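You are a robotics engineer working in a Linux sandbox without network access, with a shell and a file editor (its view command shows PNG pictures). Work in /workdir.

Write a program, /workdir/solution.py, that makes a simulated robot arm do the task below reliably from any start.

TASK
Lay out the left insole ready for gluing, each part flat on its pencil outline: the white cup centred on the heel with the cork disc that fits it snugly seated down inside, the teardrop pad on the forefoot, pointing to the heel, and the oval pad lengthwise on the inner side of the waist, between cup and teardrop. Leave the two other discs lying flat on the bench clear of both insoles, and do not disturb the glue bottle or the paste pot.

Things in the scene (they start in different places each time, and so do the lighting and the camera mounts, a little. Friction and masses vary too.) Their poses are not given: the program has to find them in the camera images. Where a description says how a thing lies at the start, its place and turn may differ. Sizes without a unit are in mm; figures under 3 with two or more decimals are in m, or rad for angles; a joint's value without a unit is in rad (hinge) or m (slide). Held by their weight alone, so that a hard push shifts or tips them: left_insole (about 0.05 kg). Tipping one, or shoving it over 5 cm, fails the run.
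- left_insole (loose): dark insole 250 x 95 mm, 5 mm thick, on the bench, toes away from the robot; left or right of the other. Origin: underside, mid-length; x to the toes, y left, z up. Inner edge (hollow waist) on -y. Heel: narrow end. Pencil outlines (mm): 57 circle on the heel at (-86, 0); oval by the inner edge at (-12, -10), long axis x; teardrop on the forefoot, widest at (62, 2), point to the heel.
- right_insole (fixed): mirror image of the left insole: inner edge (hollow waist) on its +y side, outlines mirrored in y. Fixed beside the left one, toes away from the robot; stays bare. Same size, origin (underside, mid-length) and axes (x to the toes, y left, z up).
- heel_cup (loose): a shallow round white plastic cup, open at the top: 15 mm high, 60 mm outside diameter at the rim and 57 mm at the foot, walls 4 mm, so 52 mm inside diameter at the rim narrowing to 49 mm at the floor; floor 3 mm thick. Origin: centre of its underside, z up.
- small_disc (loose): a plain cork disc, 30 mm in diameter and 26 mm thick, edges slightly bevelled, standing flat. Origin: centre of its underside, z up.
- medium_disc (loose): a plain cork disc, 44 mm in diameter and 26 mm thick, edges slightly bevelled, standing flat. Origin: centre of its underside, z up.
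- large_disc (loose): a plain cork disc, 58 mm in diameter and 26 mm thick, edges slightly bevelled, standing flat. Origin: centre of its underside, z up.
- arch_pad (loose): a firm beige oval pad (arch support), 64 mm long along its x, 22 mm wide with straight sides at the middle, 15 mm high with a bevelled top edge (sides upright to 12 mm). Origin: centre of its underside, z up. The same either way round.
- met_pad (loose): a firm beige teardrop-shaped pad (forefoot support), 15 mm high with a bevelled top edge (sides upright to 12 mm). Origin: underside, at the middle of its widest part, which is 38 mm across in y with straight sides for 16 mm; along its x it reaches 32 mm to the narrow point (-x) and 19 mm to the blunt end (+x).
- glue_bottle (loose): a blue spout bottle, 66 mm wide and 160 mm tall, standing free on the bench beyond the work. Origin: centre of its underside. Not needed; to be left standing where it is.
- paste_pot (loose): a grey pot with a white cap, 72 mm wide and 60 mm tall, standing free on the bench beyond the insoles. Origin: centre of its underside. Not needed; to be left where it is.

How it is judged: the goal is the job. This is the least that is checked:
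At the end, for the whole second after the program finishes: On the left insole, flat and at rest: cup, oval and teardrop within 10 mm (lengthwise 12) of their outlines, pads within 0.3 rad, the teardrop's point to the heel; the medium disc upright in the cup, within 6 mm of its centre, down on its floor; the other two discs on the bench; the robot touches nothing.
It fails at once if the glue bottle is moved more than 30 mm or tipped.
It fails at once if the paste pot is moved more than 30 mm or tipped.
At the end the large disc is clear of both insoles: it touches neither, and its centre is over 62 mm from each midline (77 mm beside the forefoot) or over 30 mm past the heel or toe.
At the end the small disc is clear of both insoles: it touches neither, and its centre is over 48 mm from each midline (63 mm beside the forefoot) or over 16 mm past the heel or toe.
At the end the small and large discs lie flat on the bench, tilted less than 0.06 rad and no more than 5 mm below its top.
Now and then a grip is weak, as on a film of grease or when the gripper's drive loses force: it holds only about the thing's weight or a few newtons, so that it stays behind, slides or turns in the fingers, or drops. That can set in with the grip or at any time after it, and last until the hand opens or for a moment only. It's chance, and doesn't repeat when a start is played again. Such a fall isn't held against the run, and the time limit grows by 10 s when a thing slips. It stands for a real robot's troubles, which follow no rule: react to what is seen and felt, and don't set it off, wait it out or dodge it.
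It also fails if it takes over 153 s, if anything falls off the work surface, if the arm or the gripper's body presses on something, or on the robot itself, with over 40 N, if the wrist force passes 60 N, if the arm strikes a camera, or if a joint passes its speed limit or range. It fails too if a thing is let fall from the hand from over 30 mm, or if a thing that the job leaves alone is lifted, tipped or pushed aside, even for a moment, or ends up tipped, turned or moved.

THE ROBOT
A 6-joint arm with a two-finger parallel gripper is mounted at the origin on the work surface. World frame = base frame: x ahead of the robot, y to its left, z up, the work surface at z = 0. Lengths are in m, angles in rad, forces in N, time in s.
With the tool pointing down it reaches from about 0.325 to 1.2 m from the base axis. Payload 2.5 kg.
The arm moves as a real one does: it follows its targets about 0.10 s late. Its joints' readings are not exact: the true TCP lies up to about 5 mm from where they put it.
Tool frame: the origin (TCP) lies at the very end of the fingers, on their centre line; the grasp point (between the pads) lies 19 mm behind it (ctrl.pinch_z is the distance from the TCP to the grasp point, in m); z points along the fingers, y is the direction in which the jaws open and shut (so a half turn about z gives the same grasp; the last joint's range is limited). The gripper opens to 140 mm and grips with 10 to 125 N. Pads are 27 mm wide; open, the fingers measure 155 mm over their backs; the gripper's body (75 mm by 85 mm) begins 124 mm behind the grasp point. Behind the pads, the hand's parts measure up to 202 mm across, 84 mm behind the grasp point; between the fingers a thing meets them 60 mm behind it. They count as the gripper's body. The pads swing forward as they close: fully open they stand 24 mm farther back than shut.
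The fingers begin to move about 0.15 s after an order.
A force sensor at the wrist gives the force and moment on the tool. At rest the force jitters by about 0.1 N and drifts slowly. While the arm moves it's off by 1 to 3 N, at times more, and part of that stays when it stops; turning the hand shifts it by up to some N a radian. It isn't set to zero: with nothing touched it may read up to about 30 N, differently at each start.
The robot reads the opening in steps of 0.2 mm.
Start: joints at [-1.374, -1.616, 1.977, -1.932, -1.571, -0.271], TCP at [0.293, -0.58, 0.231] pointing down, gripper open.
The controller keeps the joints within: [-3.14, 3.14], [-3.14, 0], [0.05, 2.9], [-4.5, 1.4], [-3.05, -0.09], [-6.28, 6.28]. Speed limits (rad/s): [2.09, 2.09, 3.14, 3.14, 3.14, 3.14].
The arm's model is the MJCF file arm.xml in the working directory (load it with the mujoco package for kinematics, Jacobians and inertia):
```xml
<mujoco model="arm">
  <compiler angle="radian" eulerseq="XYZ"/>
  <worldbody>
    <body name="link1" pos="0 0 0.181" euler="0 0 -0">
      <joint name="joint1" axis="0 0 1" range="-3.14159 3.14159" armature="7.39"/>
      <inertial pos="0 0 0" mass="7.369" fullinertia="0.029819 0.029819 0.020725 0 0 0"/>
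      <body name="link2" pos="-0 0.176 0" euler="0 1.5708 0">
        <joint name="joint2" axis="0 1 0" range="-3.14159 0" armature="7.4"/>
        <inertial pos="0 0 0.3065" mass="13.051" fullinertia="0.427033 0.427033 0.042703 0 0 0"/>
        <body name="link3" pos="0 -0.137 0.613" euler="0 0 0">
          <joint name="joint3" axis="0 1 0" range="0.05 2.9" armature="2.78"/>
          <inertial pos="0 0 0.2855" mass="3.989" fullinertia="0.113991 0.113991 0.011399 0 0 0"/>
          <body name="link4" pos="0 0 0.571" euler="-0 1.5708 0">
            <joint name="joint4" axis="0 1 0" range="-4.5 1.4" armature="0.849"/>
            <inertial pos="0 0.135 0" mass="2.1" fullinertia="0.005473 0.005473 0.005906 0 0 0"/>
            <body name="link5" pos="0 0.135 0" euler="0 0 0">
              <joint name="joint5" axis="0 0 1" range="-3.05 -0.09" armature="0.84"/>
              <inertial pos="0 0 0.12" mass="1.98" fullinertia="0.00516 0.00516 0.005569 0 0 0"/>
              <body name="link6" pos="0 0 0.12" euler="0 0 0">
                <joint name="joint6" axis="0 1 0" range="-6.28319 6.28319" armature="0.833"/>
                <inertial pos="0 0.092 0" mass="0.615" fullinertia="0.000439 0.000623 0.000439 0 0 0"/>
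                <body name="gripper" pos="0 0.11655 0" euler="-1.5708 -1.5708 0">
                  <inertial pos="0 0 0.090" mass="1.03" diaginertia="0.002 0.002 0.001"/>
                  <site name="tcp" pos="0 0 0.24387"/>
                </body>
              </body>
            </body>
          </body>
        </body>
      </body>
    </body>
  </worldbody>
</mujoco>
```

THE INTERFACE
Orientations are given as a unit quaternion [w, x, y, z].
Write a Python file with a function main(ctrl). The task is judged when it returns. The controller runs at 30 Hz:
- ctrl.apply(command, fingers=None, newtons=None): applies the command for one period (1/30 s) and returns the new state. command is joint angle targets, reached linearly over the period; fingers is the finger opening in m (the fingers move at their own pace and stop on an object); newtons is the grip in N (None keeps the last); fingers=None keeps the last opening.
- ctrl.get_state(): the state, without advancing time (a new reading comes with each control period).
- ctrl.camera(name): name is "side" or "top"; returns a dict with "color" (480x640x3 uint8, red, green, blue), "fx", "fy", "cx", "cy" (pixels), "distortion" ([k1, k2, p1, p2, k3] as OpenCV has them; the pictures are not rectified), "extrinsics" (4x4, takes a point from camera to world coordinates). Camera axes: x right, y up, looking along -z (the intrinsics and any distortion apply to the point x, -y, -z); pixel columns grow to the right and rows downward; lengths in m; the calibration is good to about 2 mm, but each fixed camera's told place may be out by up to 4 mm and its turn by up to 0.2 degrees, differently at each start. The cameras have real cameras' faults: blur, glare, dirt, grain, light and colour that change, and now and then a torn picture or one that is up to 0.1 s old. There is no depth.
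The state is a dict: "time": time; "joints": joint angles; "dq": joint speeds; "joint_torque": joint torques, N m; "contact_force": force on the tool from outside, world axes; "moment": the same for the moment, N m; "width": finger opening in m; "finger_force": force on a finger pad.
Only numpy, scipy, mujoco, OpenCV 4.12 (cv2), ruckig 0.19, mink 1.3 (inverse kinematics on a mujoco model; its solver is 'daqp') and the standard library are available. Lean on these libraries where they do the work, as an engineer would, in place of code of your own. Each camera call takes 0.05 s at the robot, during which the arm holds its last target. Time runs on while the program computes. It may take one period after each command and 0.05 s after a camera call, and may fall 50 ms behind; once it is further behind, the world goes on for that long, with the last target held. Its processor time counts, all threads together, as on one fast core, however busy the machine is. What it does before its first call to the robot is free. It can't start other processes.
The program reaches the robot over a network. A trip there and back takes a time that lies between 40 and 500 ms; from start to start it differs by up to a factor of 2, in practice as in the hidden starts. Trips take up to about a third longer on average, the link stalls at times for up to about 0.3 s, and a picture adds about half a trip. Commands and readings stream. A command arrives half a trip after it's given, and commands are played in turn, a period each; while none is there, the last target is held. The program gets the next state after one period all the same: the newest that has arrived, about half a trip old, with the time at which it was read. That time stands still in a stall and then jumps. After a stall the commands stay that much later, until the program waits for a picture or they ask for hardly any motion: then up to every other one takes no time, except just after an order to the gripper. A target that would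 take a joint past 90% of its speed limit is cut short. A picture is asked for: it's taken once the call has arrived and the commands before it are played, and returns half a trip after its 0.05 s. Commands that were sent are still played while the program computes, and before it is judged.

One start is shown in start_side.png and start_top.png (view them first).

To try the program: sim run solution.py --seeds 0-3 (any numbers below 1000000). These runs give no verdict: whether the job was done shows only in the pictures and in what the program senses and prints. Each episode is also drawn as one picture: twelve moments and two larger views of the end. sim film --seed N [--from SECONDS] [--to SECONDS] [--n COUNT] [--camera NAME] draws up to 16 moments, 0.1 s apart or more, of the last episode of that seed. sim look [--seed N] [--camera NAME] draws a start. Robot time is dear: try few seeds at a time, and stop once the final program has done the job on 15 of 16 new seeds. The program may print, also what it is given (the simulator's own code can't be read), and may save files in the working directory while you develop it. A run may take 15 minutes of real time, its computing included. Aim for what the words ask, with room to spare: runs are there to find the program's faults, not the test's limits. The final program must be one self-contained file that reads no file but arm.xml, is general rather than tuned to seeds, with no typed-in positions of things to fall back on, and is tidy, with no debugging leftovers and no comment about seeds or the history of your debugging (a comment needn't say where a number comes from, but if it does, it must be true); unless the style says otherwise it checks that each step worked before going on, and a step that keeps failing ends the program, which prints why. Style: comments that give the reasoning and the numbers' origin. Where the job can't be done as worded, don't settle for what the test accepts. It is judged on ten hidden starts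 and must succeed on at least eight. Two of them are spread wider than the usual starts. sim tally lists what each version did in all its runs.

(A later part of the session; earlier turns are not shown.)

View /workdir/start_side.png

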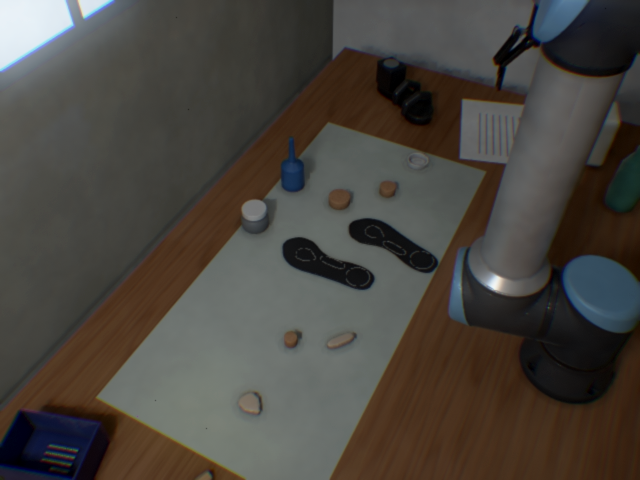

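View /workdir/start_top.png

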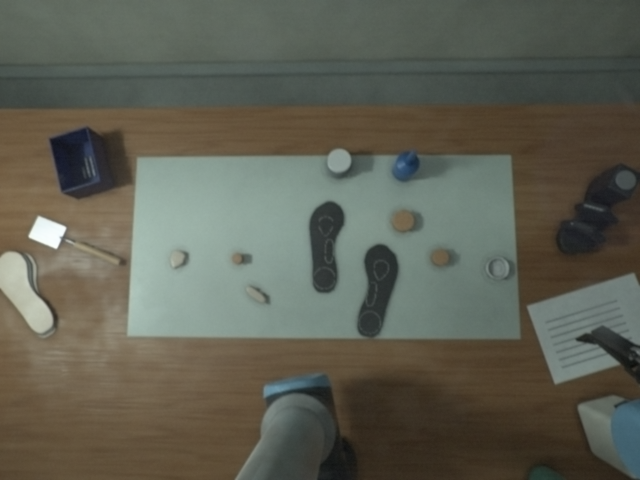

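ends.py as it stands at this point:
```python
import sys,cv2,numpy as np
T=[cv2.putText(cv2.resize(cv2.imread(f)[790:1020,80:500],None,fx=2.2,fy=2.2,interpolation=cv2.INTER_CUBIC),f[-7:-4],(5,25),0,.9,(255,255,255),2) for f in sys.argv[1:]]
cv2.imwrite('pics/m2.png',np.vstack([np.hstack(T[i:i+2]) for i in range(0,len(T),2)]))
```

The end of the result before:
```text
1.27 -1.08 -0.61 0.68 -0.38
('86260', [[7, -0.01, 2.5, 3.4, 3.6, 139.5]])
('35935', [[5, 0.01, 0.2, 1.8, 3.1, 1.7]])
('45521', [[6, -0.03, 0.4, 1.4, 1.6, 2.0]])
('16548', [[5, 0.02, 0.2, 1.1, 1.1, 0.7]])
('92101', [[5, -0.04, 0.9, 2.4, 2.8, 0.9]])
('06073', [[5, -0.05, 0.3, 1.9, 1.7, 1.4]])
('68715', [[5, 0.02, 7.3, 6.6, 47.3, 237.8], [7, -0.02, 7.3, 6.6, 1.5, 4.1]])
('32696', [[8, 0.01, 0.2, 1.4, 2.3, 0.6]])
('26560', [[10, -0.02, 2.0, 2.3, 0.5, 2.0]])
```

```bash
cd /workdir; sim run solution.py --seeds 300-307 --film | grep -v drawn; python ends.py pics/film_*_30[0-7].png
```

View /workdir/pics/m2.png

```text
seed 300: ran (108.34 s, 2.47 s of it while the program computed)
  peaks (forces smoothed over 0.04 s; joint_speed as a share of its limit): {'wrist_N': 21.35, 'joint_speed': 0.6}
  printed:
     38.1 s: cup: it touched down +3.9 mm from the expected height
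    106.8 s: cup seen 0.4 mm and 0.00 rad from its place
    106.8 s: medium disc seen 2.5 mm and 0.00 rad from its place
    106.8 s: teardrop pad seen 1.4 mm and 0.00 rad from its place
    106.8 s: oval pad seen 1.7 mm and 0.01 rad from its place
    106.8 s: the insole is laid out
seed 301: ran (83.48 s, 1.82 s of it while the program computed)
  peaks (forces smoothed over 0.04 s; joint_speed as a share of its limit): {'wrist_N': 16.73, 'joint_speed': 0.62}
  printed:
     82.0 s: cup seen 3.1 mm and 0.00 rad from its place
     82.0 s: medium disc seen 1.6 mm and 0.00 rad from its place
     82.0 s: teardrop pad seen 1.4 mm and 0.01 rad from its place
     82.0 s: oval pad seen 0.4 mm and 0.02 rad from its place
     82.0 s: the insole is laid out
seed 302: ran (97.5 s, 2.1 s of it while the program computed)
  peaks (forces smoothed over 0.04 s; joint_speed as a share of its limit): {'wrist_N': 15.28, 'joint_speed': 0.6}
  printed:
     95.8 s: cup seen 3.1 mm and 0.00 rad from its place
     95.8 s: medium disc seen 0.6 mm and 0.00 rad from its place
     95.8 s: teardrop pad seen 1.2 mm and 0.00 rad from its place
     95.8 s: oval pad seen 2.4 mm and 0.00 rad from its place
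     95.8 s: the insole is laid out
seed 303: ran (92.16 s, 2.46 s of it while the program computed)
  peaks (forces smoothed over 0.04 s; joint_speed as a share of its limit): {'wrist_N': 21.85, 'joint_speed': 0.6}
  printed:
     90.7 s: cup seen 0.4 mm and 0.00 rad from its place
     90.7 s: medium disc seen 1.9 mm and 0.00 rad from its place
     90.7 s: teardrop pad seen 1.1 mm and 0.02 rad from its place
     90.7 s: oval pad seen 0.4 mm and 0.00 rad from its place
     90.7 s: the insole is laid out
seed 304: ran (96.22 s, 2.1 s of it while the program computed)
  peaks (forces smoothed over 0.04 s; joint_speed as a share of its limit): {'wrist_N': 18.33, 'joint_speed': 0.6}
  printed:
     94.7 s: cup seen 0.8 mm and 0.00 rad from its place
     94.7 s: medium disc seen 2.0 mm and 0.00 rad from its place
     94.7 s: teardrop pad seen 1.8 mm and 0.03 rad from its place
     94.7 s: oval pad seen 0.9 mm and 0.00 rad from its place
     94.7 s: the insole is laid out
seed 305: ran (93.16 s, 3.0 s of it while the program computed)
  peaks (forces smoothed over 0.04 s; joint_speed as a share of its limit): {'wrist_N': 15.38, 'joint_speed': 0.59}
  printed:
     91.7 s: cup seen 0.3 mm and 0.00 rad from its place
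     91.7 s: medium disc seen 1.5 mm and 0.00 rad from its place
     91.7 s: teardrop pad seen 2.0 mm and 0.06 rad from its place
     91.7 s: oval pad seen 1.5 mm and 0.00 rad from its place
     91.7 s: the insole is laid out
seed 306: ran (103.02 s, 2.63 s of it while the program computed)
  peaks (forces smoothed over 0.04 s; joint_speed as a share of its limit): {'wrist_N': 11.67, 'joint_speed': 0.6}
  printed:
    101.5 s: cup seen 0.2 mm and 0.00 rad from its place
    101.5 s: medium disc seen 2.1 mm and 0.00 rad from its place
    101.5 s: teardrop pad seen 0.4 mm and 0.06 rad from its place
    101.5 s: oval pad seen 0.8 mm and 0.01 rad from its place
    101.5 s: the insole is laid out
seed 307: ran (133.92 s, 3.99 s of it while the program computed)
  peaks (forces smoothed over 0.04 s; joint_speed as a share of its limit): {'wrist_N': 22.03, 'joint_speed': 0.6}
  printed:
    112.4 s: oval pad: it touched down +5.0 mm from the expected height
    132.4 s: cup seen 0.4 mm and 0.00 rad from its place
    132.4 s: medium disc seen 0.7 mm and 0.00 rad from its place
    132.4 s: teardrop pad seen 0.5 mm and 0.03 rad from its place
    132.4 s: oval pad seen 0.7 mm and 0.02 rad from its place
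    132.4 s: the insole is laid out
8 run
```

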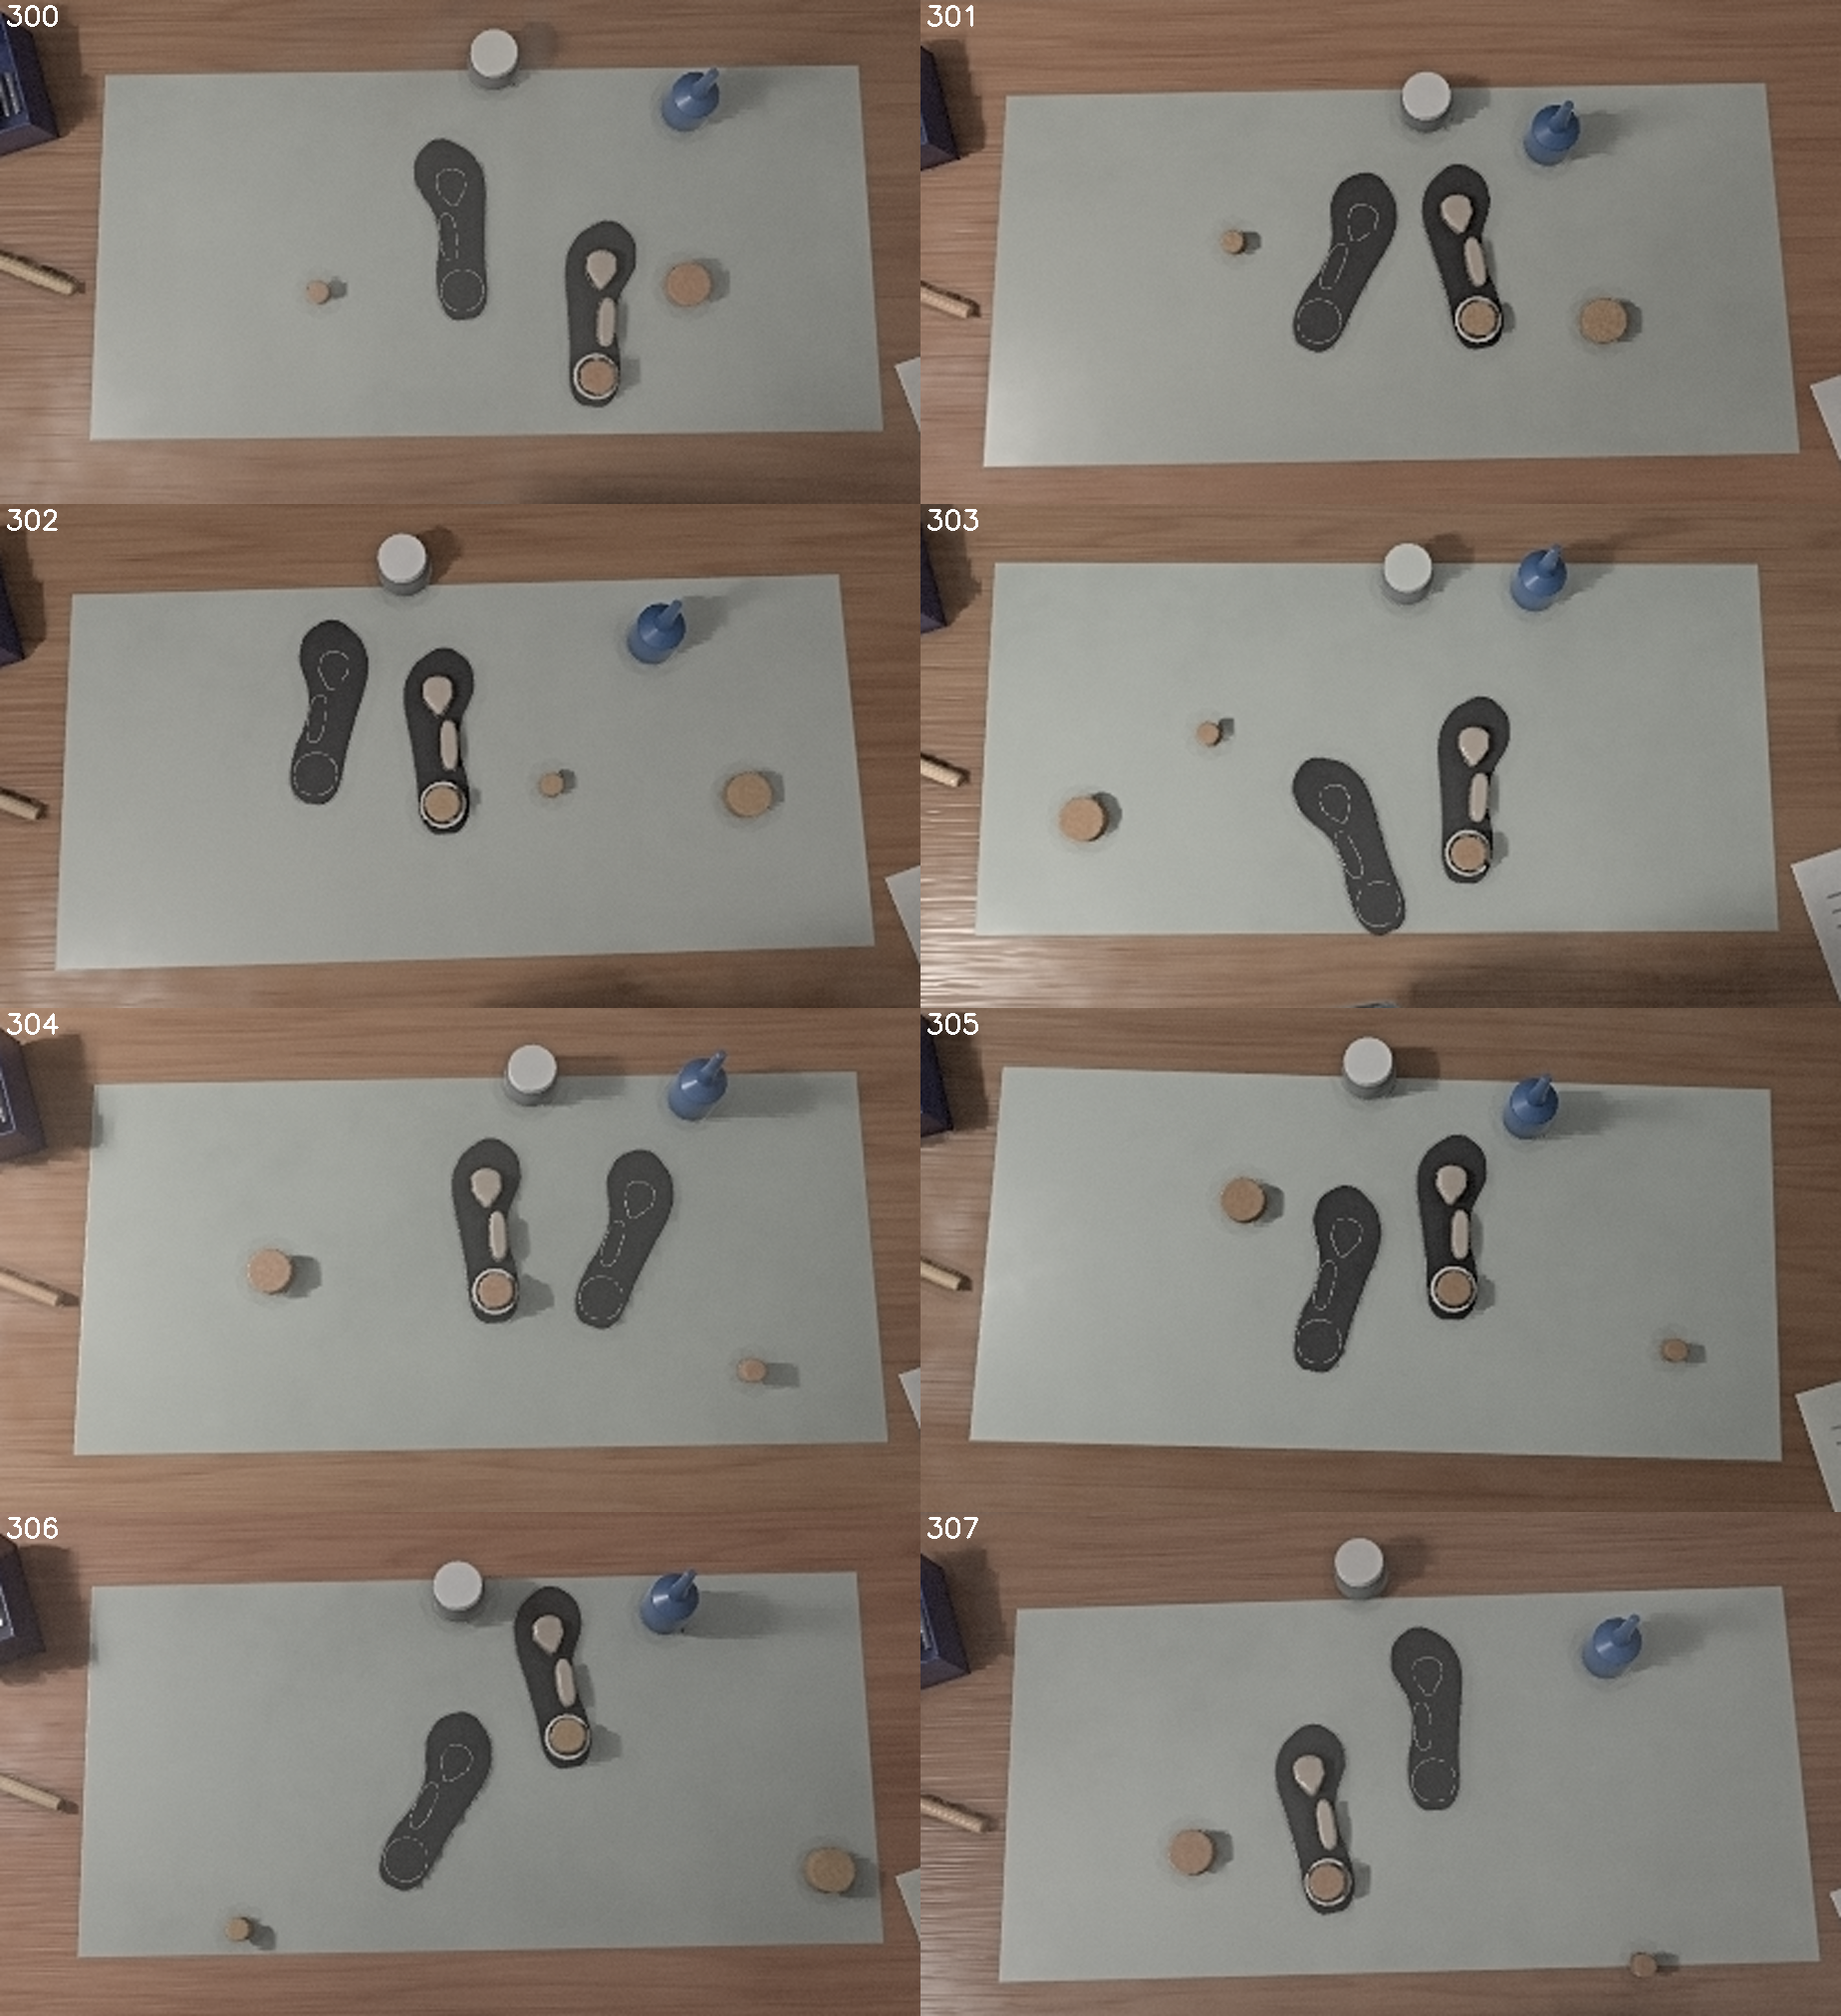

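```bash
cd /workdir; sim run solution.py --seeds 308-315 --film | grep -v drawn; python ends.py pics/film_*_30[89].png pics/film_*_31[0-5].png
```

View /workdir/pics/m2.png

```text
seed 308: ran (98.83 s, 2.53 s of it while the program computed)
  peaks (forces smoothed over 0.04 s; joint_speed as a share of its limit): {'wrist_N': 12.94, 'joint_speed': 0.6}
  printed:
     97.3 s: cup seen 0.6 mm and 0.00 rad from its place
     97.3 s: medium disc seen 2.8 mm and 0.00 rad from its place
     97.3 s: teardrop pad seen 1.6 mm and 0.00 rad from its place
     97.3 s: oval pad seen 1.8 mm and 0.01 rad from its place
     97.3 s: the insole is laid out
seed 309: ran (83.53 s, 2.39 s of it while the program computed)
  peaks (forces smoothed over 0.04 s; joint_speed as a share of its limit): {'wrist_N': 13.48, 'joint_speed': 0.6}
  printed:
     82.0 s: cup seen 2.9 mm and 0.00 rad from its place
     82.0 s: medium disc seen 2.1 mm and 0.00 rad from its place
     82.0 s: teardrop pad seen 0.8 mm and 0.02 rad from its place
     82.0 s: oval pad seen 0.3 mm and 0.00 rad from its place
     82.0 s: the insole is laid out
seed 310: ran (95.28 s, 2.74 s of it while the program computed)
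  peaks (forces smoothed over 0.04 s; joint_speed as a share of its limit): {'wrist_N': 12.5, 'joint_speed': 0.6}
  printed:
     93.8 s: cup seen 0.4 mm and 0.00 rad from its place
     93.8 s: medium disc seen 1.3 mm and 0.00 rad from its place
     93.8 s: teardrop pad seen 2.0 mm and 0.03 rad from its place
     93.8 s: oval pad seen 0.5 mm and 0.01 rad from its place
     93.8 s: the insole is laid out
seed 311: ran (120.11 s, 2.51 s of it while the program computed)
  peaks (forces smoothed over 0.04 s; joint_speed as a share of its limit): {'wrist_N': 25.11, 'joint_speed': 0.6}
  printed:
     79.4 s: teardrop pad: it touched down +3.9 mm from the expected height
    118.5 s: cup seen 2.5 mm and 0.00 rad from its place
    118.5 s: medium disc seen 0.5 mm and 0.00 rad from its place
    118.5 s: teardrop pad seen 0.2 mm and 0.02 rad from its place
    118.5 s: oval pad seen 2.9 mm and 0.01 rad from its place
    118.5 s: the insole is laid out
seed 312: ran (14.37 s, 5.33 s of it while the program computed)
  peaks (forces smoothed over 0.04 s; joint_speed as a share of its limit): {'wrist_N': 0.03, 'joint_speed': 0.0}
  printed:
      0.0 s: can't see lying flat: cup
      0.0 s: can't see lying flat: cup
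      0.0 s: can't see lying flat: cup
      0.0 s: stopped: can't see lying flat: cup
seed 313: ran (129.4 s, 2.61 s of it while the program computed)
  peaks (forces smoothed over 0.04 s; joint_speed as a share of its limit): {'wrist_N': 18.63, 'joint_speed': 0.6}
  printed:
     26.0 s: cup: it touched down +5.0 mm from the expected height
    127.9 s: cup seen 0.4 mm and 0.00 rad from its place
    127.9 s: medium disc seen 0.9 mm and 0.00 rad from its place
    127.9 s: teardrop pad seen 1.7 mm and 0.01 rad from its place
    127.9 s: oval pad seen 0.4 mm and 0.01 rad from its place
    127.9 s: the insole is laid out
seed 314: ran (101.54 s, 2.99 s of it while the program computed)
  peaks (forces smoothed over 0.04 s; joint_speed as a share of its limit): {'wrist_N': 22.81, 'joint_speed': 0.6}
  printed:
    100.0 s: cup seen 0.6 mm and 0.00 rad from its place
    100.0 s: medium disc seen 3.1 mm and 0.00 rad from its place
    100.0 s: teardrop pad seen 3.5 mm and 0.01 rad from its place
    100.0 s: oval pad seen 1.2 mm and 0.02 rad from its place
    100.0 s: the insole is laid out
seed 315: ran (92.62 s, 2.43 s of it while the program computed)
  peaks (forces smoothed over 0.04 s; joint_speed as a share of its limit): {'wrist_N': 14.02, 'joint_speed': 0.6}
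  printed:
     91.2 s: cup seen 0.6 mm and 0.00 rad from its place
     91.2 s: medium disc seen 1.2 mm and 0.00 rad from its place
     91.2 s: teardrop pad seen 1.4 mm and 0.03 rad from its place
     91.2 s: oval pad seen 0.7 mm and 0.00 rad from its place
     91.2 s: the insole is laid out
8 run
Traceback (most recent call last):
  File "/workdir/ends.py", line 3, in <module>
    cv2.imwrite('pics/m2.png',np.vstack([np.hstack(T[i:i+2]) for i in range(0,len(T),2)]))
                              ~~~~~~~~~^^^^^^^^^^^^^^^^^^^^^^^^^^^^^^^^^^^^^^^^^^^^^^^^^^
ValueError: all the input array dimensions except for the concatenation axis must match exactly, but along dimension 1, the array at index 0 has size 1848 and the array at index 3 has size 924
```

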